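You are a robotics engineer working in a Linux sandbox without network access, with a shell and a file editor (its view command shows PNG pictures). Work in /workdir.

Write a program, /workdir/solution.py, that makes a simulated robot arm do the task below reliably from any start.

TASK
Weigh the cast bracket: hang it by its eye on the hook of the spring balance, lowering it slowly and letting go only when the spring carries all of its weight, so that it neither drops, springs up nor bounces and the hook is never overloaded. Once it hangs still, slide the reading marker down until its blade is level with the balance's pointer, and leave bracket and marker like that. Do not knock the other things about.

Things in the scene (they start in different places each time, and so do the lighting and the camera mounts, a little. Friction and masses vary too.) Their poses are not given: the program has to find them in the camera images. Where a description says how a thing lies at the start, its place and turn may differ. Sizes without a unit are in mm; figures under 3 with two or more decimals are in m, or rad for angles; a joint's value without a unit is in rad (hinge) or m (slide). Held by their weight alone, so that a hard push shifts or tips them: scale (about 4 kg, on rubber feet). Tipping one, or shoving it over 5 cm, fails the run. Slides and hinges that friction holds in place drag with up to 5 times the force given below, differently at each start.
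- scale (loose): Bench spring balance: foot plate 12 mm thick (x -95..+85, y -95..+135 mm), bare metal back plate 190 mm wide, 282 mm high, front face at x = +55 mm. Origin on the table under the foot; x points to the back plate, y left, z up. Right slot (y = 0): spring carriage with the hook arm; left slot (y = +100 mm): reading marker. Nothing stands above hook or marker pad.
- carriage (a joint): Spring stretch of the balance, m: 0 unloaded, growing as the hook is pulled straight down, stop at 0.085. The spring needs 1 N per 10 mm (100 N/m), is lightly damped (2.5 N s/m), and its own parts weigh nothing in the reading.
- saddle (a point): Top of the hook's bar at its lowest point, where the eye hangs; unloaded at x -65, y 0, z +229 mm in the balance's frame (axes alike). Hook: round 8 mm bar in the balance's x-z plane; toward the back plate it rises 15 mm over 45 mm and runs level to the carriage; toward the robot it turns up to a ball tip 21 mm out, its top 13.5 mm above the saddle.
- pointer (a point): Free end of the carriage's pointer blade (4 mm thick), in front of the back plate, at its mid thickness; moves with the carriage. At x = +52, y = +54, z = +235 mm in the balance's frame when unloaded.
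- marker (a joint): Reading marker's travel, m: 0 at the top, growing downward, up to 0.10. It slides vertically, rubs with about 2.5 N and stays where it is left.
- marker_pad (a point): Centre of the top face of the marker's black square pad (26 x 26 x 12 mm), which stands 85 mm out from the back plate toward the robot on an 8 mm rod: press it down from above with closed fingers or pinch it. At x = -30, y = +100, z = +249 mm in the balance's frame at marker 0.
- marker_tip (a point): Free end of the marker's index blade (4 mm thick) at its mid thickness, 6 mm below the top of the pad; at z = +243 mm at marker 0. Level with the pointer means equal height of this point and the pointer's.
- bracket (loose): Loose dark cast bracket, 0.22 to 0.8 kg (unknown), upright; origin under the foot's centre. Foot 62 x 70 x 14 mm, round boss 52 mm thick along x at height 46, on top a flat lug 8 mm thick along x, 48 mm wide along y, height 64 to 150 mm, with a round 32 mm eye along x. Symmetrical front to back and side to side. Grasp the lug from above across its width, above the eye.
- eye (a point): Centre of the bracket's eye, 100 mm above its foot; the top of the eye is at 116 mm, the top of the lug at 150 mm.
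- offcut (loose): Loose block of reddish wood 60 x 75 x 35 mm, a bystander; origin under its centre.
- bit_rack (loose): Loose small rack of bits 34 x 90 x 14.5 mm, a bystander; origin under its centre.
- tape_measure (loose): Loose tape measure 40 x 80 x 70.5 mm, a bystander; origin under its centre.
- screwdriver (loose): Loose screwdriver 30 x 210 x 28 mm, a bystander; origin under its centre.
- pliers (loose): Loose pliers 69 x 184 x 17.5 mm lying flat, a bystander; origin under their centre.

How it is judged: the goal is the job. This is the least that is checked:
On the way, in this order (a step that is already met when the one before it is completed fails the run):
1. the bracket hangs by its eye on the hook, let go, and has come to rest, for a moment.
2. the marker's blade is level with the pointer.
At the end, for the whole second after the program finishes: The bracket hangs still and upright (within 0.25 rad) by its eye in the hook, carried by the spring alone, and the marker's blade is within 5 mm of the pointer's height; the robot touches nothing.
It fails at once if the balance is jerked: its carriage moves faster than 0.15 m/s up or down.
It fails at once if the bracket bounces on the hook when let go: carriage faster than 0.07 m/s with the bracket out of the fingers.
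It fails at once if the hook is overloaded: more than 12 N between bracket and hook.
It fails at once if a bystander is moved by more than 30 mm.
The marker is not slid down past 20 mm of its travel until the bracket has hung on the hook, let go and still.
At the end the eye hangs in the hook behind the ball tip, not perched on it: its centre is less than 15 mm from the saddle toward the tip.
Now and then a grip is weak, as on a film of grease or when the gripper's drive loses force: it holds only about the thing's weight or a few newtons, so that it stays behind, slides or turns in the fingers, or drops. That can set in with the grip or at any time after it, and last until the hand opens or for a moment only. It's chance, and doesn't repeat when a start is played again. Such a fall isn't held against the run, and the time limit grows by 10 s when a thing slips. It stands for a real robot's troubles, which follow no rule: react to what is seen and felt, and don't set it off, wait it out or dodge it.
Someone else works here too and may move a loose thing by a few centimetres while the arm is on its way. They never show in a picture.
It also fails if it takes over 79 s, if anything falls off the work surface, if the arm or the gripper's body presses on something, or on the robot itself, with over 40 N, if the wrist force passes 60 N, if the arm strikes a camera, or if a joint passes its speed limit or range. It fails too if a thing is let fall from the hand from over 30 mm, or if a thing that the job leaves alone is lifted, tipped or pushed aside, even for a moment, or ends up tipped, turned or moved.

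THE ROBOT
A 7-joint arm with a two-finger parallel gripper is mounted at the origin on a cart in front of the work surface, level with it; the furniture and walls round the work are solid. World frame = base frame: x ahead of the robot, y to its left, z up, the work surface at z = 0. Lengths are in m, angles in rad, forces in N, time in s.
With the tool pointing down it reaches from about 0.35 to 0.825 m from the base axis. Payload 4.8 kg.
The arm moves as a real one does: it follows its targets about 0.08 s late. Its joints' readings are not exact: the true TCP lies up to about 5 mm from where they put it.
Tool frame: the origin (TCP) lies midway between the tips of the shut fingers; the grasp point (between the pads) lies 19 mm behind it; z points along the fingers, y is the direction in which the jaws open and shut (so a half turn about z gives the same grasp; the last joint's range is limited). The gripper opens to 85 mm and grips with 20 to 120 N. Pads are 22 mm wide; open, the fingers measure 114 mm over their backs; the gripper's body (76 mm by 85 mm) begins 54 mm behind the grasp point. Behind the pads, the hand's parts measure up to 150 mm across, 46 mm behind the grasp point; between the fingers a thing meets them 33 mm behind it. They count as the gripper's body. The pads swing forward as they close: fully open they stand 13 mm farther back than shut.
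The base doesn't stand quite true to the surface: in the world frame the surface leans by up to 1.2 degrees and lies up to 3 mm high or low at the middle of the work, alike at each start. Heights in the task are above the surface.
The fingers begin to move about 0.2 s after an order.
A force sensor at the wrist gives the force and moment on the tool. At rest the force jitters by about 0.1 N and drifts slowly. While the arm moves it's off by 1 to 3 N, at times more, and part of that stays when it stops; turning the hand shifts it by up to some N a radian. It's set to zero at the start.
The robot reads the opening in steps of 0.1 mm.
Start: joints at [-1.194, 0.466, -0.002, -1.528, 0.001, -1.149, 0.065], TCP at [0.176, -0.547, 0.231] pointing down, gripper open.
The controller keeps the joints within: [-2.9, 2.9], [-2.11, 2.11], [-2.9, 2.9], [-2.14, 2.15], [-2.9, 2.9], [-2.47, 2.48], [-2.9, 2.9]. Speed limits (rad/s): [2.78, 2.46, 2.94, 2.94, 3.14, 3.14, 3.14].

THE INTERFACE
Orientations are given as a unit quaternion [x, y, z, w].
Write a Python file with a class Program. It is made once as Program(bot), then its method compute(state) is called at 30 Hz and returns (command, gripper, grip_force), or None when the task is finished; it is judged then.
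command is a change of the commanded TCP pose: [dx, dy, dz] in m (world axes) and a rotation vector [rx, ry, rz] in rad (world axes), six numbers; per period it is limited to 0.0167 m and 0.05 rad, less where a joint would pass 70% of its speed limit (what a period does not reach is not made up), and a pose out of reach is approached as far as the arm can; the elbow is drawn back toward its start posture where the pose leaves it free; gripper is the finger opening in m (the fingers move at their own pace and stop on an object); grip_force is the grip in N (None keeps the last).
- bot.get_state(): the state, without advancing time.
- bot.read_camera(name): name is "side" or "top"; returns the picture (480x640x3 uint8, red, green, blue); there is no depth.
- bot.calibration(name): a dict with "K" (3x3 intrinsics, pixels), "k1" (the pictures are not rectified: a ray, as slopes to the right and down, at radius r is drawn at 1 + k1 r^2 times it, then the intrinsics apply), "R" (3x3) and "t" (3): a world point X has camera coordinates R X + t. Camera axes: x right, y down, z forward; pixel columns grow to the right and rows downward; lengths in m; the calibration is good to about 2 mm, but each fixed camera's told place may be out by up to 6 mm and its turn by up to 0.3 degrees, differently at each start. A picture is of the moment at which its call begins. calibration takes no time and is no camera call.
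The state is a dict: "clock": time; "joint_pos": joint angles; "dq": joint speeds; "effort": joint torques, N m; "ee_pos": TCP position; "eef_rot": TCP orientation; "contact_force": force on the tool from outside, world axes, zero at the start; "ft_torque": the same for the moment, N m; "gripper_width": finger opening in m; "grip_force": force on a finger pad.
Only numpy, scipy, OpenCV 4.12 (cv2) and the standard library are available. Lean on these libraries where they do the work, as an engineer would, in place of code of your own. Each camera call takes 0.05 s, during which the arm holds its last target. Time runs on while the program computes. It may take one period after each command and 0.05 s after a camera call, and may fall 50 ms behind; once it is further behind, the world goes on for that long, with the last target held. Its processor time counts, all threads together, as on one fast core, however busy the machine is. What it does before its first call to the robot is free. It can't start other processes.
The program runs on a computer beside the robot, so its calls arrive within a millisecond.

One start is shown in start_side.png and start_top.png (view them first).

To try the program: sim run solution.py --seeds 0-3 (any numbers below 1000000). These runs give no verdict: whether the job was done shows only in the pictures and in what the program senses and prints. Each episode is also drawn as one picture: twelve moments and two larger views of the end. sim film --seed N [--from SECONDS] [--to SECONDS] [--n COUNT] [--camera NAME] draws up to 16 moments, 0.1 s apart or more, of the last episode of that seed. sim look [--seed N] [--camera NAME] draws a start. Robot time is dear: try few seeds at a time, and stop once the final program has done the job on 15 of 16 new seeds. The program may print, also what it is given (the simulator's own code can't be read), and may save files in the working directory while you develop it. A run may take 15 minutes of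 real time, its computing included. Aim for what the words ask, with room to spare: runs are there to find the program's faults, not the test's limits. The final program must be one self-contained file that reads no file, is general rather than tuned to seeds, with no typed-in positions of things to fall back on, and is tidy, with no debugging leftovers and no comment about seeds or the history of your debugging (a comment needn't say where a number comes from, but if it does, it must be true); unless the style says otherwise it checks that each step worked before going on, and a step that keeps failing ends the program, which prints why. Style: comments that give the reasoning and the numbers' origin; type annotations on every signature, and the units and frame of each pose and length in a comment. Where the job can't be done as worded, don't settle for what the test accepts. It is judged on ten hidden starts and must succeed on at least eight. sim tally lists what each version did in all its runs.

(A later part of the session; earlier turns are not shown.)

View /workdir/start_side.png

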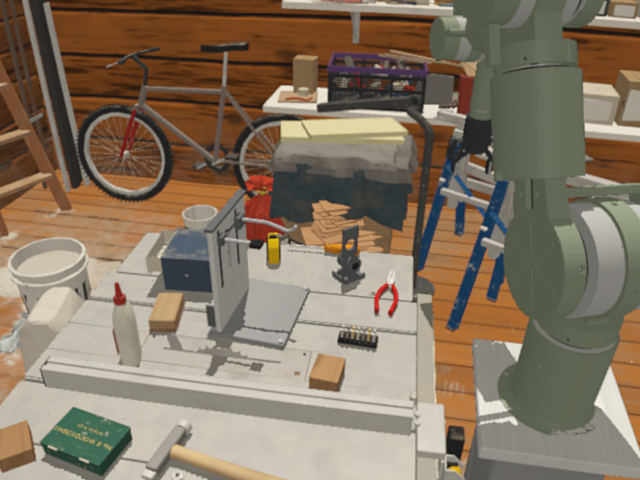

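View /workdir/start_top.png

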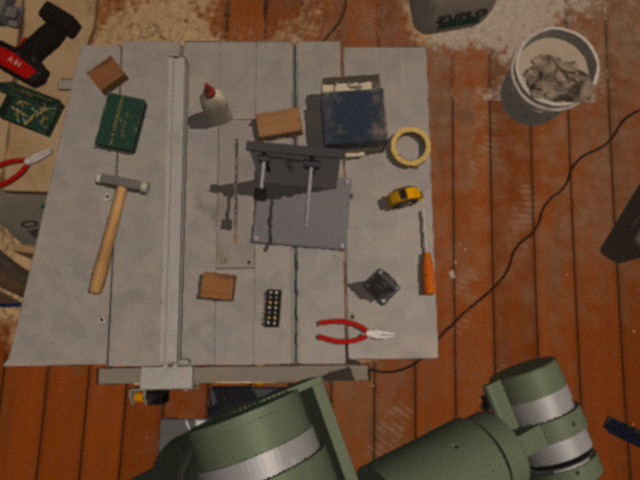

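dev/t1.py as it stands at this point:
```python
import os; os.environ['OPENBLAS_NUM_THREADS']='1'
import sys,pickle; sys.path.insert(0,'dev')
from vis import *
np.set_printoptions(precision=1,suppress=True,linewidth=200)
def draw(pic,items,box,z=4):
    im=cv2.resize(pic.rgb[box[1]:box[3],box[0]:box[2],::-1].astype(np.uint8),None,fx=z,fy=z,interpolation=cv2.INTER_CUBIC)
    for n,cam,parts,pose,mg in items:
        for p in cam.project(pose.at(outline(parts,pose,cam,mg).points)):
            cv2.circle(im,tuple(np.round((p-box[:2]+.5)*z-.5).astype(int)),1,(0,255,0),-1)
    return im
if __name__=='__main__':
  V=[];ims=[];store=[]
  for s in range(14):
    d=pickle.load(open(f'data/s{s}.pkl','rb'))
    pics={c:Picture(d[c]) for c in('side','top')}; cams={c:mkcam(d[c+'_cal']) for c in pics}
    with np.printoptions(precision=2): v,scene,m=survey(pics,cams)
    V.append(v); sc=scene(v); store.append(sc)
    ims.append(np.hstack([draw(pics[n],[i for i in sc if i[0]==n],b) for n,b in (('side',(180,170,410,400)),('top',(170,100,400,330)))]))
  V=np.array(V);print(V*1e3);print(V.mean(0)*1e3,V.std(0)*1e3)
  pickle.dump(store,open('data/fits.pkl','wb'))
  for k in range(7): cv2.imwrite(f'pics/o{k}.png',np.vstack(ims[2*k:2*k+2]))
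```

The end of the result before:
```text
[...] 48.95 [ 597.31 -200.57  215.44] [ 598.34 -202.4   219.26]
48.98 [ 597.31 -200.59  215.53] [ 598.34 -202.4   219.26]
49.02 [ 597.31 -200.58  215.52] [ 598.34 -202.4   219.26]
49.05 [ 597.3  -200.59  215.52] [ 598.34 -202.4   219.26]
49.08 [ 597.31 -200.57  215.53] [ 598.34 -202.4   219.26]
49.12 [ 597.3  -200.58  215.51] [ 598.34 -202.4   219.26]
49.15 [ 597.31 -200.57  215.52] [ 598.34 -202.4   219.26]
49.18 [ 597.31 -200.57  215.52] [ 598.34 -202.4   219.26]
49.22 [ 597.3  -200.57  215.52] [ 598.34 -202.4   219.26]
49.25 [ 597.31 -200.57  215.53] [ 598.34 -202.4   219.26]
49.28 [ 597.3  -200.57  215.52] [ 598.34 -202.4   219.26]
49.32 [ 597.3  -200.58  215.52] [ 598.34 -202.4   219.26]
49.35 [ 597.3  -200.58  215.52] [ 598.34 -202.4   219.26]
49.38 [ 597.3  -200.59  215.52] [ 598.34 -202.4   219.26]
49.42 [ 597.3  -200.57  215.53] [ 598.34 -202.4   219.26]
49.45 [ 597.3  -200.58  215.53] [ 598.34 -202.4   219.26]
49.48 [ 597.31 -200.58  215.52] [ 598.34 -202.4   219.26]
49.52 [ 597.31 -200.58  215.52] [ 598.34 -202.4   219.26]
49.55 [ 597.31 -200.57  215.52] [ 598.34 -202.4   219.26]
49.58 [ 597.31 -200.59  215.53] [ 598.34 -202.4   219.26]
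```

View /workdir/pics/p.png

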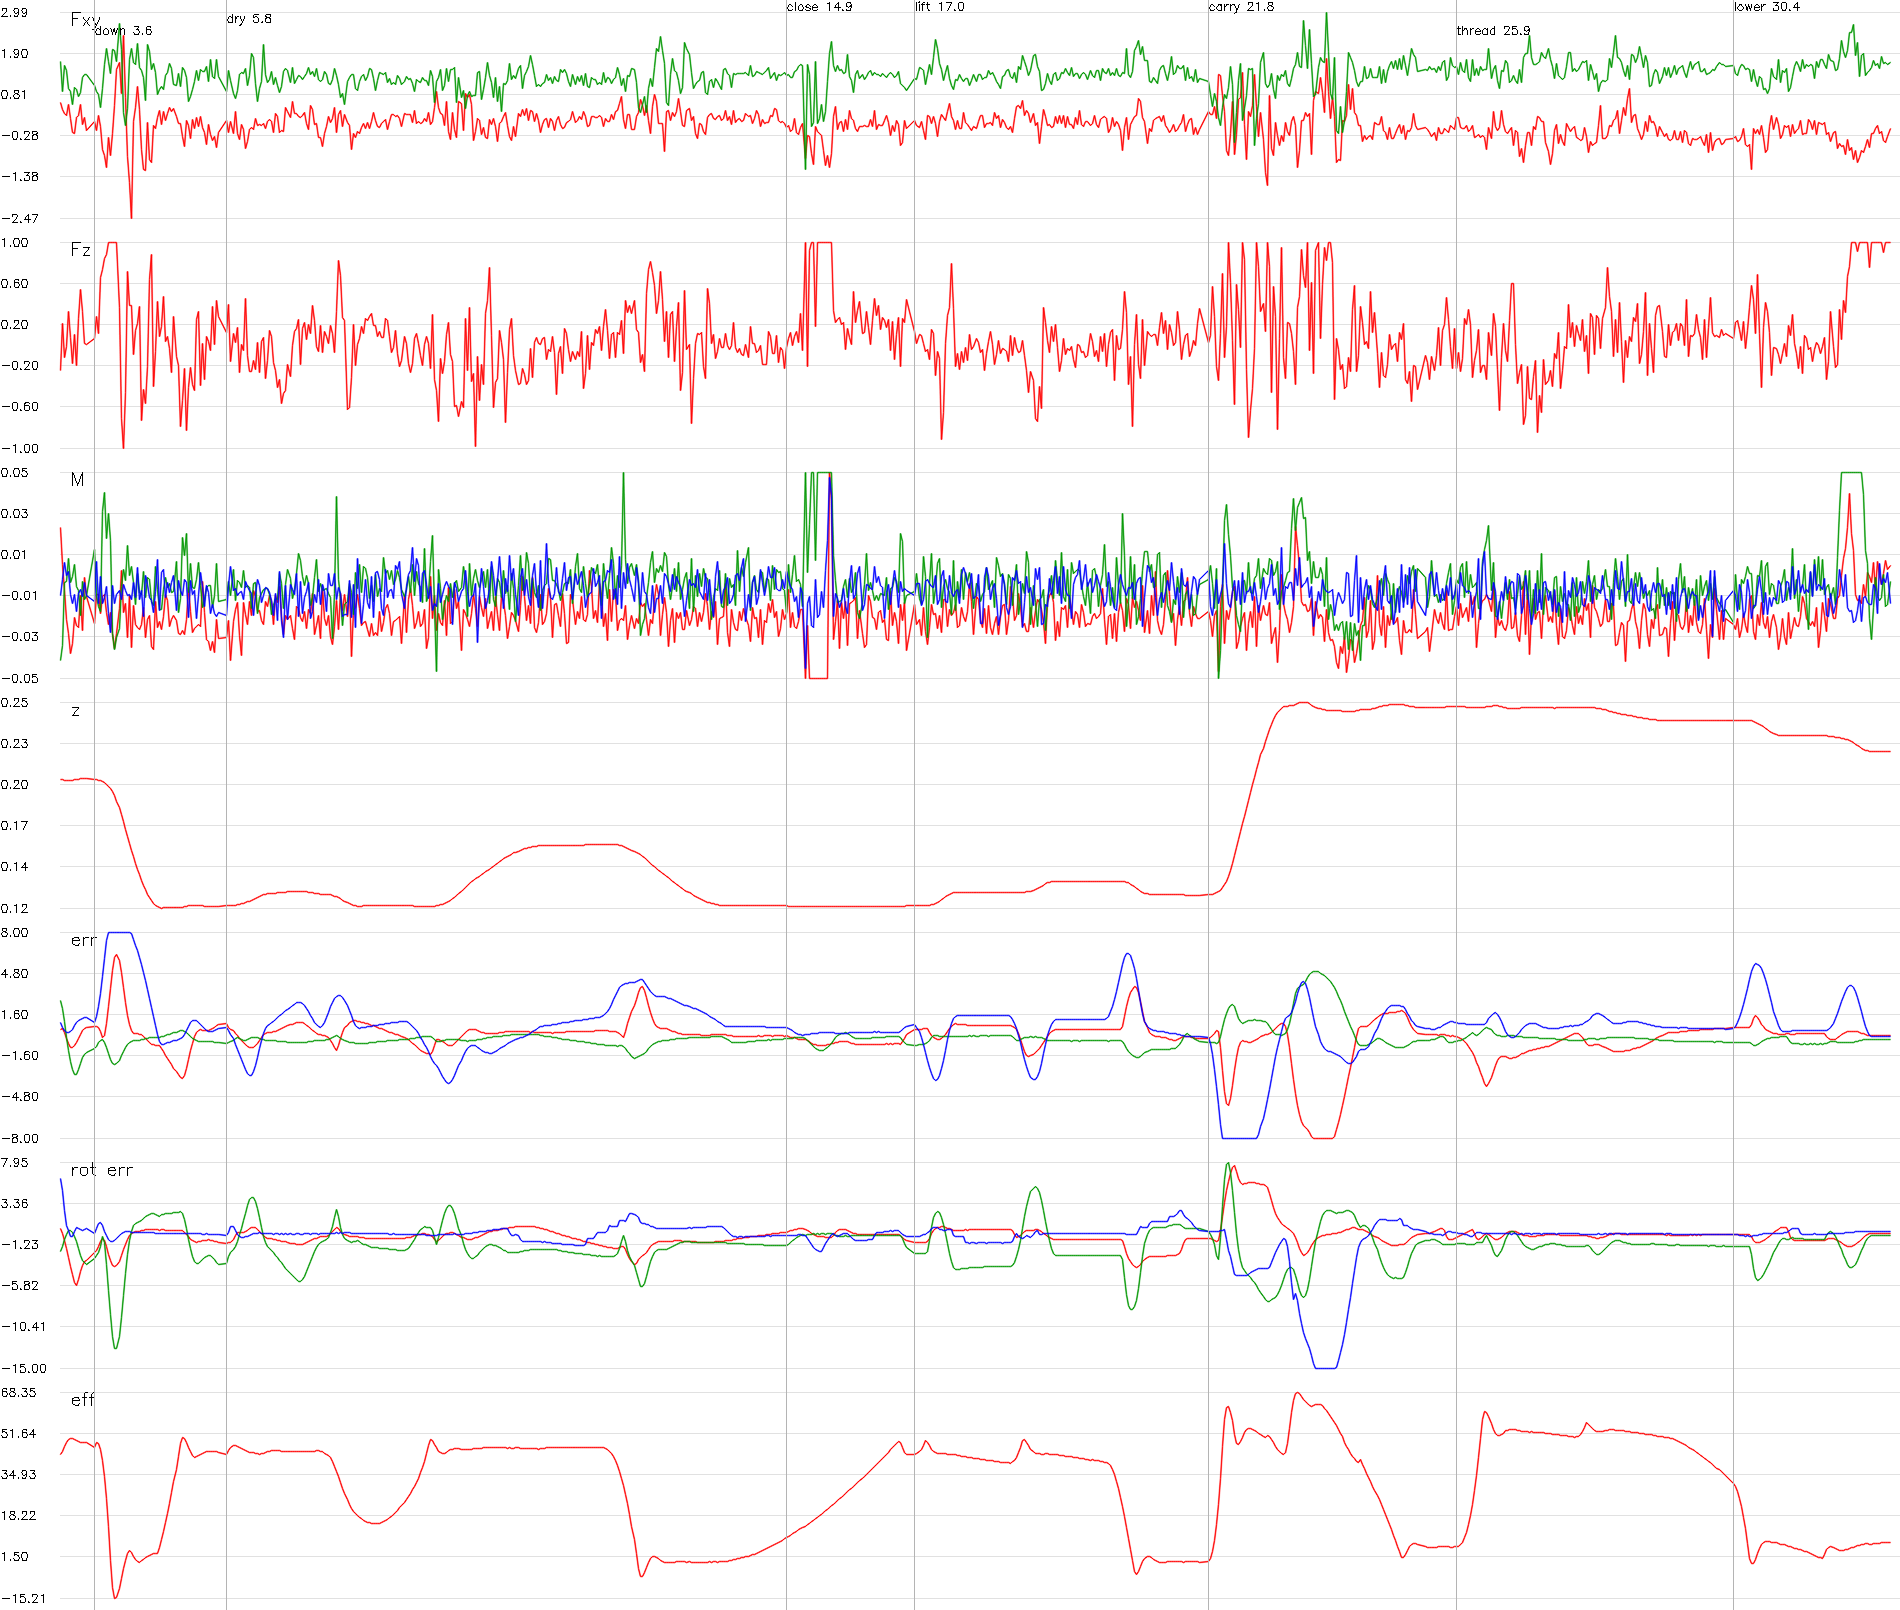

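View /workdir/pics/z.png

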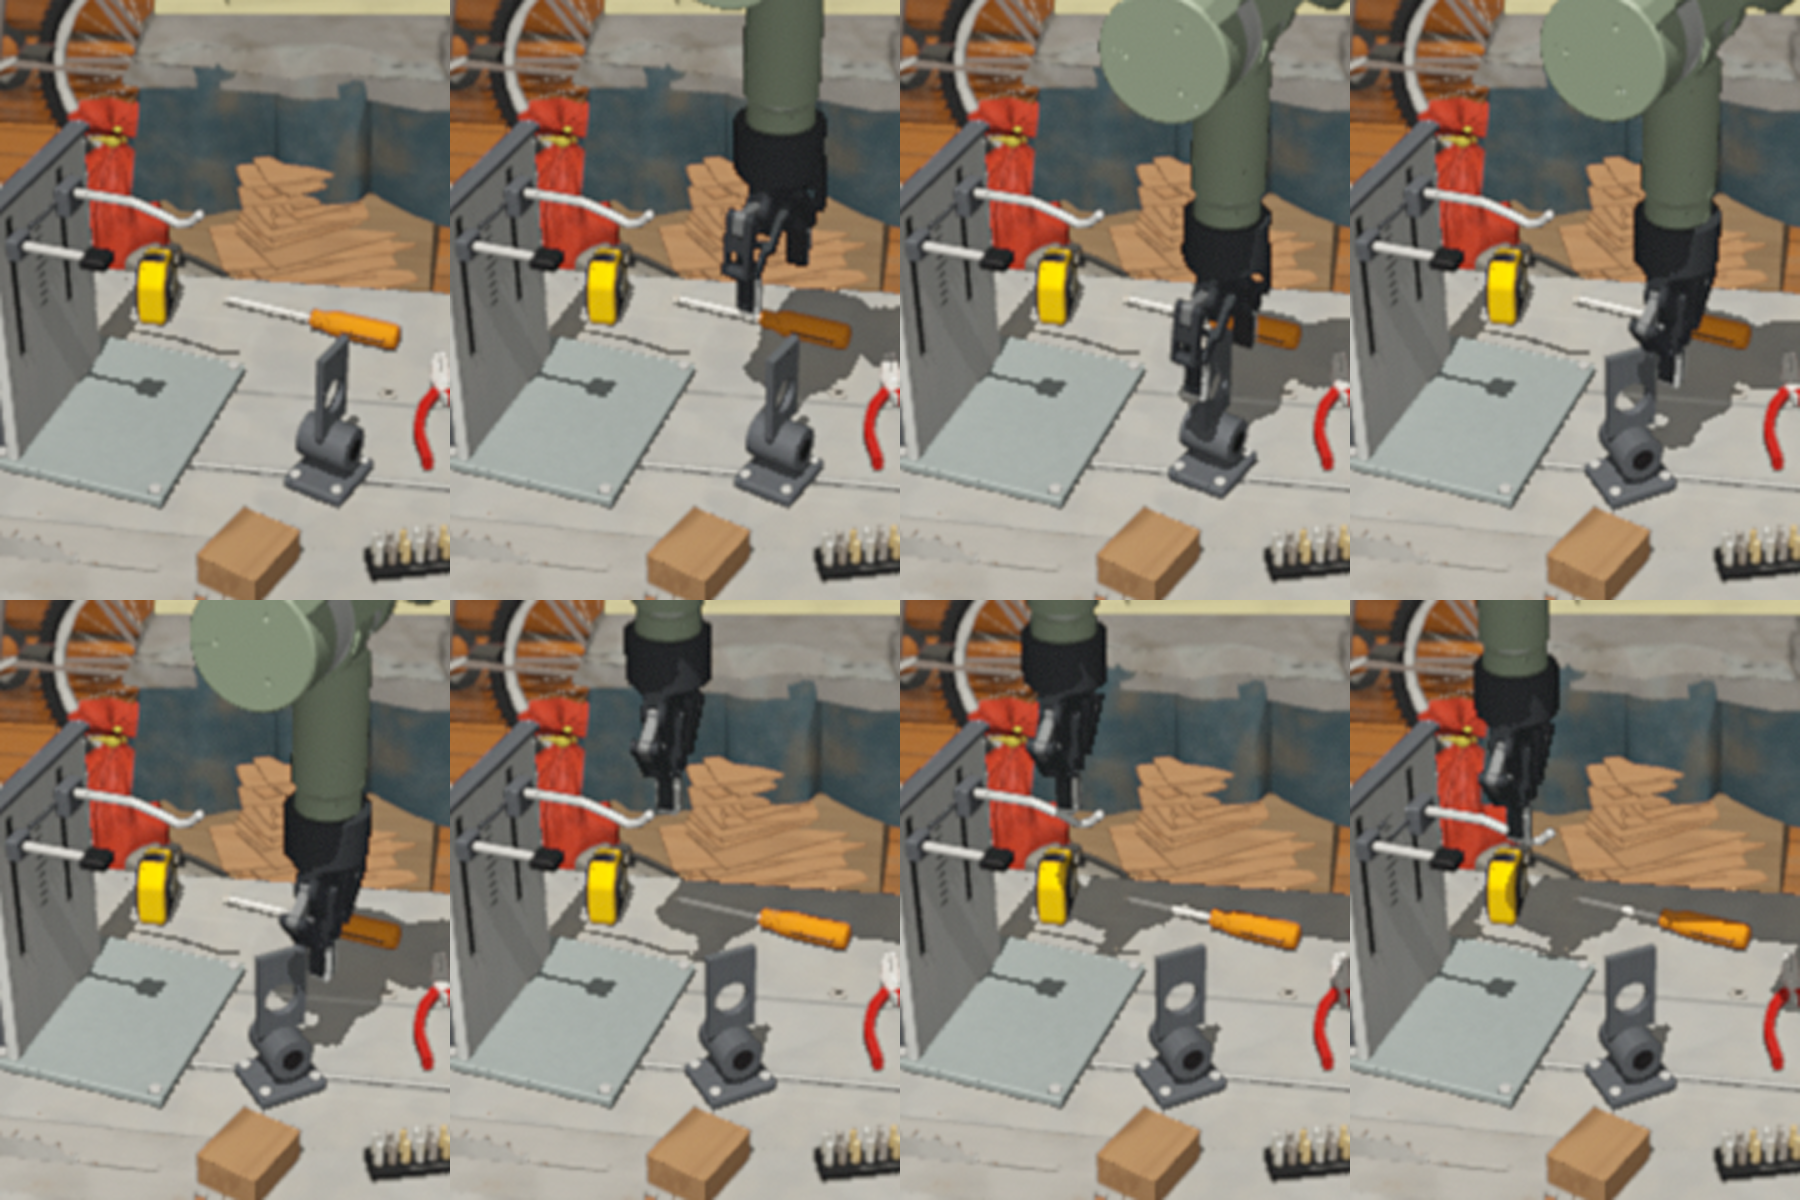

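```bash
cd /workdir; cat > solution.py <<'E'
"""Hang the cast bracket on the spring balance and set the reading marker.

Sight: outlines of simple solid models are fitted to the edges in the pictures.
Touch: the bracket is weighed at the wrist as it leaves the table, and lowered on
the hook until the wrist is relieved of just that weight.

Units are m, rad, N and s; a figure followed by `* MM`, or given to box() or bar(),
is in mm. "World" is the robot's base frame; the balance's and the bracket's own
frames are those of the task description.
"""
from __future__ import annotations

import itertools
from collections import deque
from collections.abc import Callable, Generator, Sequence
from typing import Any, NamedTuple

import cv2
import numpy as np
from scipy.optimize import least_squares
from scipy.spatial.transform import Rotation

cv2.setNumThreads(1)

Array = np.ndarray
Vector = Sequence[float] | np.ndarray
Steps = Generator[np.ndarray, None, Any]  # yields one arm command per control period
MM = 1e-3
RATE = 30  # control periods per s


class Setback(Exception):
    """A step did not work, but starting over from a fresh look may help."""


class Failure(Exception):
    """The job cannot be finished."""


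# ---------------------------------------------------------------------- geometry

def rotation(rotvec: Vector) -> Array:
    """Matrix of a rotation vector (rad)."""
    return cv2.Rodrigues(np.asarray(rotvec, float))[0]


def turn_between(a: Pose, b: Pose) -> Array:
    """Rotation vector (rad, parent axes) that takes a's axes to b's."""
    return Rotation.from_matrix(b.R @ a.R.T).as_rotvec()


class Pose(NamedTuple):
    """A frame: origin p (m) and axes R in its parent frame, the world unless stated."""
    p: Array
    R: Array

    def at(self, points: Vector) -> Array:
        """Points (m) of this frame in the parent frame."""
        return np.asarray(points) @ self.R.T + self.p

    def times(self, other: Pose) -> Pose:
        return Pose(self.at(other.p), self.R @ other.R)

    def inverse(self) -> Pose:
        return Pose(-self.p @ self.R, self.R.T)

    def moved(self, shift: Vector, turn: Vector = (0, 0, 0)) -> Pose:
        """Shifted (m), then turned (rotation vector, rad), both in its own axes."""
        return Pose(self.at(shift), self.R @ rotation(turn))

    def slid(self, v: Vector) -> Pose:
        """Moved in its own x-y plane by v = (x m, y m, yaw rad)."""
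        return self.moved((v[0], v[1], 0), (0, 0, v[2]))

    def raised(self, height: float) -> Pose:
        """Shifted by `height` (m) along the parent's z axis."""
        return Pose(self.p + (0, 0, height), self.R)

    def plan(self) -> Array:
        """(x m, y m, yaw rad) in the parent frame."""
        return np.array([*self.p[:2], np.arctan2(self.R[1, 0], self.R[0, 0])])


WORLD = Pose(np.zeros(3), np.eye(3))
DOWN = Pose(np.zeros(3), np.diag([1.0, -1.0, -1.0]))  # tool in an upright frame, jaws along y


class Camera(NamedTuple):
    K: Array
    k1: float
    pose: Pose  # world

    def project(self, points: Array) -> Array:
        """Pixels (column, row) of world points (m)."""
        local = (points - self.pose.p) @ self.pose.R
        slope = local[..., :2] / local[..., 2:]
        slope = slope * (1 + self.k1 * (slope**2).sum(-1, keepdims=True))
        return slope * self.K.diagonal()[:2] + self.K[:2, 2]

    def nudged(self, v: Array) -> Camera:
        """Corrected by v = (shift m, rotation vector rad) in its own axes."""
        return self._replace(pose=self.pose.moved(v[:3], v[3:]))


# ------------------------------------------------------------------------ models

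DARK, BRIGHT, EITHER = 1, -1, 0  # a part's shade against what lies behind it


class Part(NamedTuple):
    """A convex solid."""
    corners: Array  # m, in the thing's own frame
    shade: int


class Model(NamedTuple):
    parts: list[Part]  # nearest to the cameras first
    one_colour: bool = False  # then only the common silhouette shows


def box(x: Vector, y: Vector, z: Vector, bevel: float, shade: int) -> Part:
    """A bevelled box from its extents (mm)."""
    corners = np.array(list(itertools.product(x, y, z)), float)
    inward = np.sign(corners.mean(0) - corners) * bevel
    return Part(np.vstack([corners + inward * (1 - axis) for axis in np.eye(3)]) * MM, shade)


def bar(a: Vector, b: Vector, radius: float, shade: int) -> Part:
    """A round bar from a to b (mm), which lie in one x-z plane."""
    across = np.cross(np.subtract(b, a), (0, 1, 0))
    angle = np.linspace(0, 2 * np.pi, 24, endpoint=False)[:, None]
    ring = radius * (np.cos(angle) * across / np.linalg.norm(across) + np.sin(angle) * (0, 1, 0))
    return Part(np.vstack([ring + a, ring + b]) * MM, shade)


# Sizes are the task's; those it leaves out (bevels, slider blocks, cap, boss radius,
# web) were measured in pictures. Marker and hook are drawn at zero travel.
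MARKER = Model([box((-43, -17), (87, 113), (237, 249), 4, DARK),  # pad
                bar((-17, 100, 243), (40, 100, 243), 4, BRIGHT),  # rod
                box((40, 55), (87, 113), (232, 251), 2, DARK)])  # slider
HOOK = Model([bar((-20, 0, 240), (38, 0, 240), 4, BRIGHT),
              bar((-65, 0, 226), (-20, 0, 240), 4, BRIGHT),
              bar((-86, 0, 237), (-72, 0, 226), 4, BRIGHT),
              box((38, 55), (-17, 17), (220, 248), 2, DARK)])  # carriage
STAND = Model([box((53, 70.5), (-64.5, 134.5), (278, 281.5), 1.5, EITHER),  # cap
               box((55, 68), (-59, 130), (10, 278), 2, EITHER),  # back plate
               box((-95, 85), (-95, 135), (0, 12), 2, EITHER)])  # foot
UNLOADED = Model(HOOK.parts + STAND.parts)
BRACKET = Model([box((-31, 31), (-35, 35), (0, 14), 3, DARK),  # foot
                 box((-20, 20), (-14, 14), (14, 46), 0, DARK),  # web
                 bar((-26, 0, 46), (26, 0, 46), 20, DARK),  # boss
                 box((-4, 4), (-24, 24), (64, 150), 1.5, DARK)], True)  # lug


# ------------------------------------------------------------------------- sight

EDGE = 0.04  # relative change of brightness per pixel that makes a clear edge


class Picture:
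    """The mean of a few frames, and its gradients relative to the local brightness."""

    def __init__(self, frames: list[Array]) -> None:
        self.rgb = np.mean(frames, axis=0, dtype=np.float32)
        grey = cv2.transform(self.rgb, np.full((1, 3), 1 / 3))
        level = cv2.GaussianBlur(grey, (0, 0), 2.5) + 20  # 20 keeps noise in the dark small
        self.sharp = self.gradient(grey, level, 0.6)  # to place an edge
        self.broad = self.gradient(grey, level, 1.3)  # to find it from a pixel or two away

    @staticmethod
    def gradient(grey: Array, level: Array, blur: float) -> Array:
        smooth = cv2.GaussianBlur(grey, (0, 0), blur)
        return cv2.merge([cv2.Sobel(smooth, -1, dx, 1 - dx, scale=1 / 8) / level for dx in (1, 0)])


class Sighting(NamedTuple):
    """The claim that a picture shows a model at a pose (world)."""
    picture: Picture
    camera: Camera
    model: Model
    pose: Pose

    def pixels(self, points: Array) -> Array:
        """Pixels of points (m) in the model's frame."""
        return self.camera.project(self.pose.at(points))


class Outline(NamedTuple):
    points: Array  # m, model's frame
    normals: Array  # outward, in the picture
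    shade: Array

    def contrast(self, gradient: Array, pixels: Array) -> Array:
        """Edge strength of the expected sign for trial placings pixels[trial, point]."""
        sampled = cv2.remap(gradient, pixels.astype(np.float32), None, cv2.INTER_LINEAR)
        across = (sampled * self.normals).sum(-1)
        return np.where(self.shade == EITHER, np.abs(across), across * self.shade)


def outline(view: Sighting, spacing: float) -> Outline:
    """Points `spacing` pixels apart on the visible rims of the model's parts."""
    hulls = []
    for part in view.model.parts:
        pixels = view.pixels(part.corners)
        order = cv2.convexHull(pixels.astype(np.float32), returnPoints=False)[:, 0]
        side = np.roll(pixels[order], -1, 0) - pixels[order]
        length = np.linalg.norm(side, axis=1) + 1e-9
        normal = np.c_[side[:, 1], -side[:, 0]] / length[:, None]
        hulls.append((order, length, normal, (normal * pixels[order]).sum(1)))
    pieces = []
    for i, (part, (order, length, normal, _)) in enumerate(zip(view.model.parts, hulls)):
        run = np.r_[0, np.cumsum(length)]
        along = np.arange(spacing / 2, run[-1], spacing)
        k = np.searchsorted(run, along) - 1
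        share = ((along - run[k]) / length[k])[:, None]
        points = part.corners[order[k]] * (1 - share) + part.corners[np.roll(order, -1)[k]] * share
        pixels, free = view.pixels(points), np.ones(len(points), bool)
        for j, (_, _, other_normal, other_offset) in enumerate(hulls):
            if j < i or (j > i and view.model.one_colour):
                free &= (pixels @ other_normal.T - other_offset).max(1) > 1.0
        pieces.append((points[free], normal[k][free], np.full(free.sum(), part.shade)))
    return Outline(*map(np.concatenate, zip(*pieces)))


class Edges(NamedTuple):
    """For each point of an outline, the edge found across it."""
    line: Outline
    offset: Array  # pixels, along the normal from the picture's origin
    weight: Array  # 0 for no edge to 1 for a clear one

    def misfit(self, view: Sighting) -> Array:
        """Pixels from each edge to the outline as `view` places it."""
        return (view.pixels(self.line.points) * self.line.normals).sum(1) - self.offset

    def agreement(self, view: Sighting) -> float:
        """Share of the outline that lies within a pixel of an edge."""
        return float(np.mean((self.weight > 0.3) & (np.abs(self.misfit(view)) < 1)))


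def find_edges(view: Sighting, reach: float) -> Edges:
    """The best edge within `reach` pixels of each outline point, to a fraction of a pixel."""
    line = outline(view, 2.0)
    pixels, steps = view.pixels(line.points), np.arange(-reach, reach + 0.01, 0.5)
    c = line.contrast(view.picture.sharp, pixels + steps[:, None, None] * line.normals)
    peak = (c[1:-1] > c[:-2]) & (c[1:-1] >= c[2:])
    merit = np.where(peak, c[1:-1], 0) * np.exp(-(steps[1:-1, None] / reach)**2)
    k, n = merit.argmax(0) + 1, np.arange(len(pixels))
    found = merit.max(0) > 0.4 * EDGE
    before, top, after = c[k - 1, n], c[k, n], c[k + 1, n]
    shift = steps[k] + 0.25 * (after - before) / np.maximum(2 * top - before - after, 1e-6)
    return Edges(line, (pixels * line.normals).sum(1) + shift * found, np.tanh(top / EDGE) * found)


def fit(scene: Callable[[Array], list[Sighting]], spread: Vector,
        first: Array | None = None) -> tuple[Array, list[float]]:
    """The values (m, rad) for which scene() lies best on the edges, and each sighting's agreement.

    The values are expected to be 0 +- spread; the search begins at `first`.
    """
    spread = np.asarray(spread)
    scaled = np.zeros(len(spread)) if first is None else first / spread
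    for reach in (4, 3, 2, 2):
        edges = [find_edges(view, reach) for view in scene(scaled * spread)]

        def residuals(u: Array) -> Array:
            r = np.concatenate([e.misfit(s) * e.weight for e, s in zip(edges, scene(u * spread))])
            # Cauchy loss on the edges alone, since some belong to shadows and clutter.
            knee = reach / 4
            return np.r_[np.sign(r) * knee * np.sqrt(np.log1p((r / knee)**2)), u]

        scaled = least_squares(residuals, scaled, method="lm", ftol=1e-3).x
    return scaled * spread, [e.agreement(s) for e, s in zip(edges, scene(scaled * spread))]


def grid(reach: Vector, step: float) -> Array:
    """All shifts (m) within +-reach = (x, y, z), `step` apart."""
    ticks = [np.arange(-round(r / step), round(r / step) + 1) * step for r in reach]
    return np.stack(np.meshgrid(*ticks), -1).reshape(-1, 3)


def sweep(eyes: list[tuple[Picture, Camera]], model: Model, poses: list[Pose],
          shifts: Array) -> Pose:
    """Of all poses (world) and shifts (m, own axes), the one that lies best on edges."""
    best_score, best = -np.inf, poses[0]
    for pose in poses:
        score = np.zeros(len(shifts))
        for picture, camera in eyes:
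            view = Sighting(picture, camera, model, pose)
            line = outline(view, 3.0)
            # Over a few centimetres the outline moves without changing its shape.
            middle = line.points.mean(0)
            slide = view.pixels(middle + shifts) - view.pixels(middle)
            contrast = line.contrast(picture.broad, view.pixels(line.points) + slide[:, None])
            score += np.tanh(contrast / EDGE).mean(1)
        if score.max() > best_score:
            best_score, best = score.max(), pose.moved(shifts[score.argmax()])
    return best


def candidates(picture: Picture, camera: Camera, parts: list[Part], height: float,
               detail: float, yaws: Array) -> list[Array]:
    """Likely places (x m, y m, yaw rad; world) of parts at `height` (m), seen from above.

    The picture is redrawn as a plan of all the arm can reach, freed of shading
    coarser than `detail` (m), and correlated with the parts' shades.
    """
    cell, half = 3 * MM, 45
    x, y = np.meshgrid(np.arange(0.25, 0.9, cell), np.arange(-0.55, 0.45, cell), indexing="ij")
    pixels = camera.project(np.dstack([x, y, np.full_like(x, height)])).astype(np.float32)
    plan = cv2.remap(picture.rgb, pixels, None, cv2.INTER_LINEAR, borderMode=cv2.BORDER_REPLICATE)
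    plan = np.log(plan.max(2) + 10)
    plan = np.tanh((plan - cv2.GaussianBlur(plan, (0, 0), detail / cell)) / 0.15)
    layers = []
    for yaw in yaws:
        stencil = np.zeros((2 * half + 1, 2 * half + 1), np.float32)
        for part in parts:
            corners = WORLD.slid((0, 0, yaw)).at(part.corners)[:, 1::-1] / cell + half
            cv2.fillConvexPoly(stencil, cv2.convexHull(np.int32(np.round(corners))), -part.shade)
        stencil -= cv2.GaussianBlur(stencil, (0, 0), detail / cell)
        layers.append(cv2.filter2D(plan, -1, stencil))
    score, yaw = np.max(layers, 0), yaws[np.argmax(layers, 0)]
    peak = score == cv2.dilate(score, np.ones((11, 11)))
    return list(np.c_[x[peak], y[peak], yaw[peak]][np.argsort(-score[peak])[:8]])


SEEN = 0.45  # least agreement of a right fit


class Sight:
    """The two cameras, and what they have shown of the surface and the balance."""

    def __init__(self, bot: Any) -> None:
        self.bot = bot
        self.cameras: dict[str, Camera] = {}
        for name in ("side", "top"):
            told = bot.calibration(name)
            pose = Pose(np.asarray(told["t"]), np.asarray(told["R"])).inverse()
            self.cameras[name] = Camera(np.asarray(told["K"]), told["k1"], pose)
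        self.surface = WORLD  # world; z = 0 is the table top
        self.balance = WORLD  # world; set by survey()

    def look(self, name: str) -> tuple[Picture, Camera]:
        frames = 3 if name == "top" else 1  # the top camera is over three times as noisy
        return Picture([self.bot.read_camera(name) for _ in range(frames)]), self.cameras[name]

    def survey(self) -> Pose:
        """Find the balance, the surface and the cameras' errors; return the bracket (world)."""
        side, top = self.look("side"), self.look("top")
        # Pad, rod and hook lie at nearly one height, so they make a flat pattern.
        places = candidates(*top, MARKER.parts[:2] + HOOK.parts[:3], 243 * MM, 8 * MM,
                            np.arange(-0.72, 0.73, 0.06))
        whole = Model(MARKER.parts + UNLOADED.parts)
        poses = [WORLD.slid(place + (0, 0, a)) for place in places for a in (-0.03, 0, 0.03)]
        balance = sweep([top], whole, poses, grid((0.012, 0.012, 0), 3 * MM))
        # The cameras' errors can part their views of it by some 3 cm along the table.
        from_side = sweep([side], whole, [balance], grid((0.036, 0.036, 0), 2 * MM))
        bracket = None

        def unpack(v: Array) -> tuple[Pose, list[tuple[Picture, Camera]]]:
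            # v: surface height and lean (3), cameras (6 + 6), balance (3), marker, bracket (3).
            lean = Pose(balance.p + (0, 0, v[0]), rotation((v[1], v[2], 0)))
            return lean.moved(-balance.p), [(side[0], side[1].nudged(v[3:9])),
                                            (top[0], top[1].nudged(v[9:15]))]

        def scene(v: Array) -> list[Sighting]:
            surface, eyes = unpack(v)
            stand = surface.times(balance).slid(v[15:18])
            things = [(UNLOADED, stand), (MARKER, stand.moved((0, 0, -v[18])))]
            if bracket is not None:
                things.append((BRACKET, surface.times(bracket).slid(v[19:])))
            return [Sighting(*eye, *thing) for thing in things for eye in eyes]

        # Spreads are about half of the bounds that the task gives for these errors.
        spread = [2 * MM, 0.01, 0.01] + ([3 * MM] * 3 + [0.0025] * 3) * 2 + [0.05, 0.05, 0.5, 0.01]
        first = np.zeros(len(spread))
        first[3:6] = (balance.p - from_side.p) @ side[1].pose.R
        values, agreement = fit(scene, spread, first)
        if min(agreement[:2]) < SEEN:
            raise Setback("the balance is not to be seen")
        surface, eyes = unpack(values)
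        bracket = surface.inverse().times(self.search_bracket(eyes, [surface]))
        values, agreement = fit(scene, spread + [0.05, 0.05, 0.5], np.r_[values, 0, 0, 0])
        if np.mean(agreement[4:]) < SEEN:
            raise Setback("the bracket is not to be seen")
        self.surface, eyes = unpack(values)
        self.cameras = {"side": eyes[0][1], "top": eyes[1][1]}
        sightings = scene(values)
        self.balance = sightings[0].pose
        return sightings[4].pose

    @staticmethod
    def search_bracket(eyes: list[tuple[Picture, Camera]], floors: list[Pose]) -> Pose:
        """Rough pose (world) of the bracket, upright anywhere on one of the floors."""
        places = candidates(*eyes[1], BRACKET.parts[:1], 30 * MM, 20 * MM, np.array([0, np.pi / 4]))
        poses = [floor.slid((*place[:2], yaw)) for floor in floors for place in places
                 for yaw in np.arange(-1.5, 1.6, 0.2)]
        return sweep(eyes, BRACKET, poses, grid((0.028, 0.028, 0), 4 * MM))

    def refind(self, eye: tuple[Picture, Camera], model: Model, last: Pose, yaws: Array) -> Pose:
        """Pose (world) of a thing that may have been slid a few cm from `last`."""
        rough = sweep([eye], model, [last.slid((0, 0, a)) for a in yaws],
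                      grid((0.06, 0.06, 0), 3 * MM))
        v, agreement = fit(lambda v: [Sighting(*eye, model, rough.slid(v))], (0.02, 0.02, 0.2))
        if agreement[0] < SEEN:
            raise Setback("a thing is not near where it stood")
        return rough.slid(v)

    def standing(self, last: Pose) -> Pose:
        """Pose (world) of the bracket on the table; the arm hides it from above."""
        return self.refind(self.look("side"), BRACKET, last, np.arange(-0.6, 0.61, 0.15))

    def check_balance(self, eye: tuple[Picture, Camera], model: Model) -> None:
        """Follow the balance if it was moved; if not, the fit from two cameras is better."""
        now = self.refind(eye, model, self.balance, np.arange(-0.4, 0.41, 0.04))
        if np.linalg.norm(now.at(SADDLE) - self.balance.at(SADDLE)) > 3 * MM:
            self.balance = now

    def aloft(self, eye: tuple[Picture, Camera], expected: Pose) -> tuple[Pose, float]:
        """Pose (world) and agreement of the bracket in the air, held or hung by its lug.

        It can slide and turn in its own x-z plane, which the side camera sees well; a
        shift along y looks like one along z, and is taken to be small.
        """
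        pivot = expected.moved(EYE_TOP)
        poses = [pivot.moved((0, 0, 0), (0, a, 0)).moved(-EYE_TOP) for a in np.arange(-0.4, 0.41, 0.08)]
        rough = sweep([eye], BRACKET, poses, grid((0.014, 0, 0.03), 2 * MM)).moved(EYE_TOP)

        def pose(v: Array) -> Pose:
            return rough.moved((v[0], 0, v[1]), v[2:]).moved(-EYE_TOP)

        v, agreement = fit(lambda v: [Sighting(*eye, BRACKET, pose(v))], (0.01, 0.01, 0.002, 0.1, 0.05))
        return pose(v), agreement[0]

    def travel(self, eye: tuple[Picture, Camera], model: Model, expected: float,
               reach: float) -> tuple[float, float]:
        """Downward travel (m) of hook or marker, within `reach` of `expected`, and agreement."""
        rough = sweep([eye], model, [self.balance.moved((0, 0, -expected))], grid((0, 0, reach), MM))
        v, agreement = fit(lambda v: [Sighting(*eye, model, rough.moved((v[0], 0, v[1])))],
                           (1 * MM, 0.01))
        return -self.balance.inverse().at(rough.p)[2] - v[1], agreement[0]

    def edges(self, bracket: Pose) -> Edges:
        """The edges along the bracket's outline (pose: world) in a new picture."""
        return find_edges(Sighting(*self.look("side"), BRACKET, bracket), 3)


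# --------------------------------------------------------------------------- arm

class Arm:
    """Smooth straight moves, the gripper's orders and the wrist force."""

    def __init__(self) -> None:
        self.state: dict[str, Any] = {}
        self.target = WORLD  # commanded TCP, world; set by the first update()
        self.opening, self.grip = OPEN, GRIP  # m, N
        self.forces: deque[Array] = deque(maxlen=4)  # N, world; the last 0.13 s

    def update(self, state: dict[str, Any]) -> None:
        first, self.state = not self.state, state
        self.forces.append(np.array(state["contact_force"]))
        if first:
            self.target = self.tcp

    @property
    def tcp(self) -> Pose:
        """Measured TCP, world."""
        return Pose(np.array(self.state["ee_pos"]), Rotation.from_quat(self.state["eef_rot"]).as_matrix())

    @property
    def force(self) -> Array:
        """Smoothed force on the tool (N, world)."""
        return np.mean(self.forces, axis=0)

    @property
    def width(self) -> float:
        """Measured opening (m)."""
        return self.state["gripper_width"]

    def step(self, goal: Pose) -> Steps:
        """Command `goal` (world) in one period."""
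        command = np.r_[goal.p - self.target.p, turn_between(self.target, goal)]
        self.target = goal
        yield command

    def rest(self, seconds: float) -> Steps:
        """Hold still; return the mean force (N, world)."""
        forces = []
        for _ in range(max(1, round(seconds * RATE))):
            yield np.zeros(6)
            forces.append(self.forces[-1])
        return np.mean(forces, axis=0)

    def move(self, goal: Pose, speed: float, stop: Callable[[], bool] | None = None) -> Steps:
        """Go to `goal` (world) at a mean `speed` (m/s); return False if stop() cut it short."""
        start, turn = self.target, turn_between(self.target, goal)
        # A cosine ramp peaks at 1.57 times the mean: 0.8 rad/s stays under the 1.5 allowed.
        seconds = max(np.linalg.norm(goal.p - start.p) / speed, np.linalg.norm(turn) / 0.8, 0.3)
        for phase in np.linspace(0, np.pi, int(seconds * RATE) + 2)[1:]:
            share = (1 - np.cos(phase)) / 2
            yield from self.step(Pose(start.p + share * (goal.p - start.p), rotation(share * turn) @ start.R))
            if stop and stop():
                return False
        return True

    def halt(self) -> Steps:
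        """Take back the lead of the command over the arm, which would press on."""
        yield from self.step(Pose(self.tcp.p, self.target.R))

    def pushed(self, limit: float) -> Callable[[], bool]:
        """A test for the force having changed by over `limit` (N) from now."""
        before = self.force
        return lambda: bool(np.linalg.norm(self.force - before) > limit)


# --------------------------------------------------------------------------- job

OPEN, GRIP = 85 * MM, 80.0  # m, N
LUG_WIDTH = 48 * MM
EYE_TOP = np.array([0, 0, 116]) * MM  # m, bracket's frame; the TCP goes here for the grasp
SADDLE = np.array([-65, 0, 229]) * MM  # m, balance's frame, unloaded
PAD = np.array([-30, 100, 249]) * MM  # m, balance's frame, marker at 0
SPRING = 100.0  # N/m
BLADE_LEAD = 8 * MM  # the marker's blade starts at z = 243 mm, the pointer at 235 mm
CRUISE = 0.32  # m, world z of the TCP: clear of the 282 mm back plate


class Program:
    def __init__(self, bot: Any) -> None:
        self.sight, self.arm = Sight(bot), Arm()
        self.offset = np.zeros(3)  # m, world: where the arm's readings put a point, less where it is seen
        self.steps = self.run()

    def compute(self, state: dict[str, Any]) -> tuple[Array, float, float] | None:
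        self.arm.update(state)
        try:
            command = next(self.steps, None)
        except (Failure, Setback) as reason:
            print(f"Stopped: {reason}.")
            return None
        return None if command is None else (command, self.arm.opening, self.arm.grip)

    def note(self, *a: Any) -> None:
        pass

    def run(self) -> Steps:
        bracket = self.sight.survey()
        bracket, weight = yield from self.pick(bracket)
        held = yield from self.carry(bracket)
        yield from self.thread(held)
        yield from self.lower(held, weight)
        yield from self.let_go()
        stretch = yield from self.await_rest(weight / SPRING)
        yield from self.set_marker(stretch)
        yield from self.await_rest(stretch)

    def tool_at(self, frame: Pose, point: Vector) -> Pose:
        """TCP pose (world) pointing down at a point (m) of a seen, upright frame."""
        return Pose(frame.at(point) + self.offset, frame.R @ DOWN.R)

    def pick(self, bracket: Pose) -> Steps:
        arm = self.arm
        arm.opening, arm.grip = OPEN, GRIP
        for _ in range(4):
            self.note("hover")
            yield from arm.move(self.tool_at(bracket, (0, 0, 165 * MM)), 0.25)
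            yield from arm.rest(0.2)
            aimed, bracket = bracket, self.sight.standing(bracket)
            self.note("seen", aimed.inverse().times(bracket).plan() * 1e3)
            if np.linalg.norm(aimed.p - bracket.p) > 6 * MM:
                continue
            self.note("descend")
            reached = yield from arm.move(self.tool_at(bracket, EYE_TOP), 0.05, arm.pushed(6))
            yield from arm.rest(0.3)
            aimed, bracket = bracket, self.sight.standing(bracket)
            change = aimed.inverse().times(bracket).plan()
            self.note("seen", change * 1e3)
            if reached and np.all(np.abs(change) < (3 * MM, 8 * MM, 0.15)):
                break
            yield from arm.move(arm.target.raised(50 * MM), 0.08)
        else:
            raise Setback("the fingers do not get round the lug")
        empty = yield from arm.rest(0.6)
        self.note("close")
        arm.opening = 0.0
        yield from arm.rest(1.0)
        if abs(arm.width - LUG_WIDTH) > 4 * MM:
            raise Setback("the fingers did not close on the lug's width")
        before, bracket = bracket, self.sight.standing(bracket)
        self.note("closed", before.inverse().times(bracket).plan() * 1e3, arm.width, bracket.inverse().at(arm.tcp.p) * 1e3)
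        jaw = bracket.R[:, 1]
        self.offset = jaw * (jaw @ (arm.tcp.p - bracket.at(EYE_TOP)))
        held = arm.tcp.inverse().times(Pose(bracket.p + self.offset, bracket.R))
        held = Pose(held.p, DOWN.R)
        self.note("lift")
        yield from arm.move(arm.target.raised(12 * MM), 0.02)
        yield from arm.rest(0.3)
        weight = (empty - (yield from arm.rest(0.8)))[2]
        self.note("weight", weight)
        if not 1.5 < weight < 9:
            raise Setback("the bracket did not come up")
        return held, weight

    def eye_at(self, held: Pose, x: float, z: float) -> Pose:
        """TCP pose (world) that puts the top of the held eye at x, z (m, balance's frame)."""
        bracket = self.sight.balance.moved(np.array([x, 0, z]) - EYE_TOP)
        return Pose(bracket.p + self.offset, bracket.R).times(held.inverse())

    def carry(self, held: Pose) -> Steps:
        arm = self.arm
        self.note("carry")
        goal = self.eye_at(held, -130 * MM, 252 * MM)
        yield from arm.move(Pose(np.r_[arm.target.p[:2], goal.p[2]], arm.target.R), 0.12)
        yield from arm.move(goal, 0.12)
        yield from arm.rest(0.5)
        self.note("stage")
        eye = self.sight.look("side")
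        self.sight.look("top")
        self.sight.check_balance(eye, UNLOADED)
        expected = arm.tcp.times(held)
        expected = Pose(expected.p - self.offset, expected.R)
        seen, agreement = self.sight.aloft(eye, expected)
        self.note("aloft", (expected.inverse().at(seen.at(EYE_TOP)) - EYE_TOP) * 1e3, turn_between(expected, seen) * 1e3, agreement)
        if agreement < SEEN:
            raise Setback("the bracket is not in the hand")
        return arm.tcp.inverse().times(Pose(seen.at(EYE_TOP) - expected.R @ EYE_TOP + self.offset, expected.R))

    def thread(self, held: Pose) -> Steps:
        arm = self.arm
        self.note("thread")
        bump = arm.pushed(3)
        for x, z, speed in ((-100, 252, 0.04), (-86, 252, 0.02), (-65, 243, 0.02)):
            if not (yield from arm.move(self.eye_at(held, x * MM, z * MM), speed, bump)):
                raise Setback("the lug bumped the hook")

    def lower(self, held: Pose, weight: float) -> Steps:
        arm = self.arm
        yield from arm.rest(0.3)
        loaded = yield from arm.rest(0.6)
        self.note("lower")
        distance = 13 * MM + weight / SPRING - 6 * MM
        for _ in range(5):
            down = -self.sight.balance.R[:, 2]
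            periods = int(max(distance / 0.02, 0.4) * RATE) if distance > 0 else 15
            for share in np.diff((1 - np.cos(np.linspace(0, np.pi, periods + 1))) / 2):
                sideways = (arm.force - loaded) * (1, 1, 0)
                give = np.sign(sideways) * np.clip(np.abs(sideways) - 0.5, 0, 4) * 0.8 * MM / RATE
                yield from arm.step(Pose(arm.target.p + down * share * distance + give, arm.target.R))
            yield from arm.rest(0.3)
            relief = (yield from arm.rest(0.6)) - loaded
            distance = (weight - relief[2]) / SPRING
            self.note("relief", relief, self.sight.travel(self.sight.look("side"), HOOK, relief[2] / SPRING, 8 * MM),
                      self.sight.balance.inverse().at(arm.tcp.times(held).at(EYE_TOP) - self.offset) * 1e3)
            if abs(distance) < 1.5 * MM:
                return
            if abs(distance) > 20 * MM:
                break
        raise Setback("the spring does not take the weight")

    def let_go(self) -> Steps:
        arm = self.arm
        self.note("let go")
        arm.grip = 20.0
        yield from arm.rest(0.4)
        for opening in np.linspace(arm.width - 2 * MM, arm.width + 6 * MM, 60):
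            arm.opening = opening
            yield from arm.rest(1 / RATE)
        arm.opening = 75 * MM
        yield from arm.rest(0.6)
        self.note("away")
        yield from arm.move(Pose(np.r_[arm.target.p[:2], CRUISE], arm.target.R), 0.1)

    def await_rest(self, stretch: float) -> Steps:
        sight = self.sight
        eye = sight.look("side")
        hanging, agreement = sight.aloft(eye, sight.balance.moved(SADDLE - EYE_TOP - (0, 0, stretch)))
        self.note("hanging", (sight.balance.inverse().at(hanging.at(EYE_TOP)) - SADDLE) * 1e3, turn_between(sight.balance, hanging) * 1e3, agreement,
                  sight.travel(eye, HOOK, stretch, 8 * MM))
        for _ in range(4):
            offsets = []
            for _ in range(6):
                edges = sight.edges(hanging)
                offsets.append(np.where(edges.weight > 0.7, edges.offset, np.nan))
                yield from self.arm.rest(1 / RATE)
            sway = np.nanpercentile(np.ptp(offsets, axis=0), 80)
            self.note("sway", sway)
            if sway < 0.2:
                break
        return SADDLE[2] - sight.balance.inverse().at(hanging.at(EYE_TOP))[2] + 1 * MM

    def set_marker(self, stretch: float) -> Steps:
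        arm, sight = self.arm, self.sight
        self.note("marker")
        arm.opening = 0.0
        yield from arm.move(self.tool_at(sight.balance, PAD + (0, 0, 50 * MM)), 0.12)
        travel, depth = 0.0, stretch + BLADE_LEAD - 10 * MM
        for _ in range(4):
            yield from arm.move(self.tool_at(sight.balance, PAD + (0, 0, 10 * MM - travel)), 0.1)
            self.note("press")
            yield from arm.move(self.tool_at(sight.balance, PAD - (0, 0, depth)), 0.025, arm.pushed(22))
            reached = -np.inf
            for _ in range(9):
                yield from arm.rest(1 / RATE)
                reached = max(reached, PAD[2] - sight.balance.inverse().at(arm.tcp.p - self.offset)[2])
            self.note("pressed", depth, reached)
            yield from arm.move(self.tool_at(sight.balance, PAD + (0, 0, 80 * MM - depth)), 0.1)
            eye = sight.look("side")
            travel, marker_seen = sight.travel(eye, MARKER, reached, 14 * MM)
            stretch, hook_seen = sight.travel(eye, HOOK, stretch, 8 * MM)
            short = stretch + BLADE_LEAD - travel
            self.note("read", travel, marker_seen, stretch, hook_seen, short)
            if short < 1.5 * MM:
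                return
            depth = reached + short
E
cat > dev/wrap.py <<'E'

# ---- development logging
import pickle as _pk, time as _tm
_Base=Program
class _Bot:
    def __init__(s,bot,prog): s.b=bot; s.p=prog
    def calibration(s,n): return s.b.calibration(n)
    def get_state(s): return s.b.get_state()
    def read_camera(s,n):
        im=s.b.read_camera(n); s.p.shots.append((s.p.tag,n,s.p.arm.state,im)); return im
class Program(_Base):
    def __init__(s,bot):
        s.tag='';s.log=[];s.shots=[];s.notes=[];s.name='/workdir/data/run_%d.pkl'%_tm.time_ns()
        s.cal={n:bot.calibration(n) for n in('side','top')}
        print(s.name); s.saved=0
        super().__init__(_Bot(bot,s))
    def note(s,*a):
        s.tag=a[0]
        if len(a)>1:
            with np.printoptions(precision=1,suppress=True):
                print('%.1f'%s.arm.state['clock'],*[('%.4f'%x if isinstance(x,float) else tuple(round(float(y),4) for y in x) if isinstance(x,tuple) else x) for x in a])
    def compute(s,state):
        try: r=super().compute(state)
        except Exception:
            import traceback; print(traceback.format_exc()); r=None
        s.log.append((s.tag,state,tuple(s.arm.target),s.arm.opening))
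        if r is None or (state['clock']>77 and not s.saved):
            s.saved=1
            _pk.dump(dict(log=s.log,shots=s.shots,cal=s.cal,balance=tuple(s.sight.balance),surface=tuple(s.sight.surface),cams={n:(c.K,c.k1,tuple(c.pose)) for n,c in s.sight.cameras.items()}),open(s.name,'wb'))
        return r
E
cat > dev/go.sh <<'E'
cd /workdir; cat solution.py dev/wrap.py > dev/logged.py; sim run dev/logged.py --seeds $1 | tee dev/last.log | cut -c1-400
python3 - <<'P'
import re,os
t=open('dev/last.log').read()
for b in re.split(r'(?m)^(?=seed \d+:)',t):
    m=re.match(r'seed (\d+):.*?(/workdir/data/run_\d+.pkl)',b,re.S)
    if m and os.path.exists(m[2]): os.rename(m[2],'data/r%s.pkl'%m[1])
P
cat dev/last.log >> dev/all.log
E
cat > dev/t3.py <<'E'
import os; os.environ['OPENBLAS_NUM_THREADS']='1'
import sys,pickle,time; sys.path.insert(0,'.')
from solution import *
np.set_printoptions(precision=1,suppress=True,linewidth=200)
class B:
    def __init__(s,d): s.d=d;s.i=0
    def calibration(s,n): return s.d[n+'_cal']
    def read_camera(s,n): s.i+=1; return s.d[n][s.i%2]
for k in range(14):
    s=Sight(B(pickle.load(open(f'data/s{k}.pkl','rb')))); t=time.time(); b=s.survey(); t1=time.time()
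    b2=s.standing(b); t2=time.time(); bal=s.refind(s.look('side'),UNLOADED,s.balance,np.arange(-.4,.41,.04)); t3=time.time()
    print(k,s.balance.plan()*1e3,b.plan()*1e3,b.inverse().times(b2).plan()*1e3,s.balance.inverse().times(bal).plan()*1e3,np.round(s.travel(s.look('side'),HOOK,0,.008),4)*(1e3,100),np.diff([t,t1,t2,t3])*1e3)
E
python3 dev/t3.py
```

```text
0 [ 685.  -123.6 -196.3] [ 515.7 -299.   220.2] [ 0.1 -0.7  0.7] [0.  0.2 2.5] [ 0.1 81.9] [552.4  38.4 307.8]
1 [672.6 -57.  180.8] [ 445.5 -154.4  370.2] [ 0.1  0.2 -8.8] [ 0.  -0.   1.6] [-1.6 61.8] [538.4  41.8 315.1]
2 [ 661.  -210.3 -164.8] [ 444.8 -134.3 -352.2] [ 0.2  0.1 -6.2] [0.1 0.2 3.9] [-0.1 82.5] [546.7  44.1 301.4]
3 [ 648.4 -109.3   35. ] [ 485.6 -200.6 -154.4] [-0.3  0.6 11.8] [ 0.1 -0.1  1.7] [-0.5 81.8] [518.7  41.2 306.9]
4 [ 691.  -162.1 -170.7] [ 461.5 -238.  -280.1] [ 0.  -0.1 11.7] [0.1 0.1 4.3] [-0.  83.8] [505.3  40.8 292.1]
5 [ 687.9 -134.9  -85.1] [ 525.8  -50.2 -694.6] [-0.2  0.1 16.1] [ 0.1 -0.   4.4] [-0.3 78.2] [520.   41.8 300.5]
6 [ 668.5 -105.9  -51.6] [484.9 -90.3 -92. ] [-0.9  4.6  8.1] [ 0.2 -0.6 -0.8] [-0.3 75.6] [538.   40.2 303.7]
7 [ 661.1  -45.1 -105.4] [ 511.2 -205.8  641.7] [  0.2   0.7 -11.7] [ 0.2 -0.3  4.3] [-1.9 52.2] [535.4  38.8 328.9]
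8 [ 606.7 -201.3  115.1] [492.9  17.7 -23.2] [0.1 0.2 7.6] [0.1 0.  5.2] [-0.4 85.4] [512.9  41.3 277.5]
9 [ 650.  -243.5  114.1] [ 515.2  -51.2 -102.7] [ 0.1 -0.3  2.5] [0.1 0.1 7.5] [-0.1 92.5] [510.6  40.6 271.9]
10 [ 654.9 -177.8 -140.1] [ 463.2 -289.7   19.3] [ 0.  -0.3  1.9] [-0.   0.2  1.4] [-0.1 86.6] [519.6  38.4 286.8]
11 [ 652.6 -177.9 -194.4] [ 426.2   42.6 -138.6] [-0.  -0.2  1.5] [ 0.2 -0.1 -4.4] [ 0.7 90. ] [543.   44.1 288.6]
12 [ 603.2  -62.9 -126.8] [ 431.4 -317.1 -347.3] [ 0.1 -0.5 10.4] [0.1 0.  5.5] [-0.9 67. ] [525.2  38.1 315.9]
13 [ 647.2 -227.9  -94.5] [ 464.6 -263.8 -361.7] [ 0.3 -0.3  1.7] [-0.1  0.2  1.9] [-0.1 86.4] [505.4  40.4 284.8]
```

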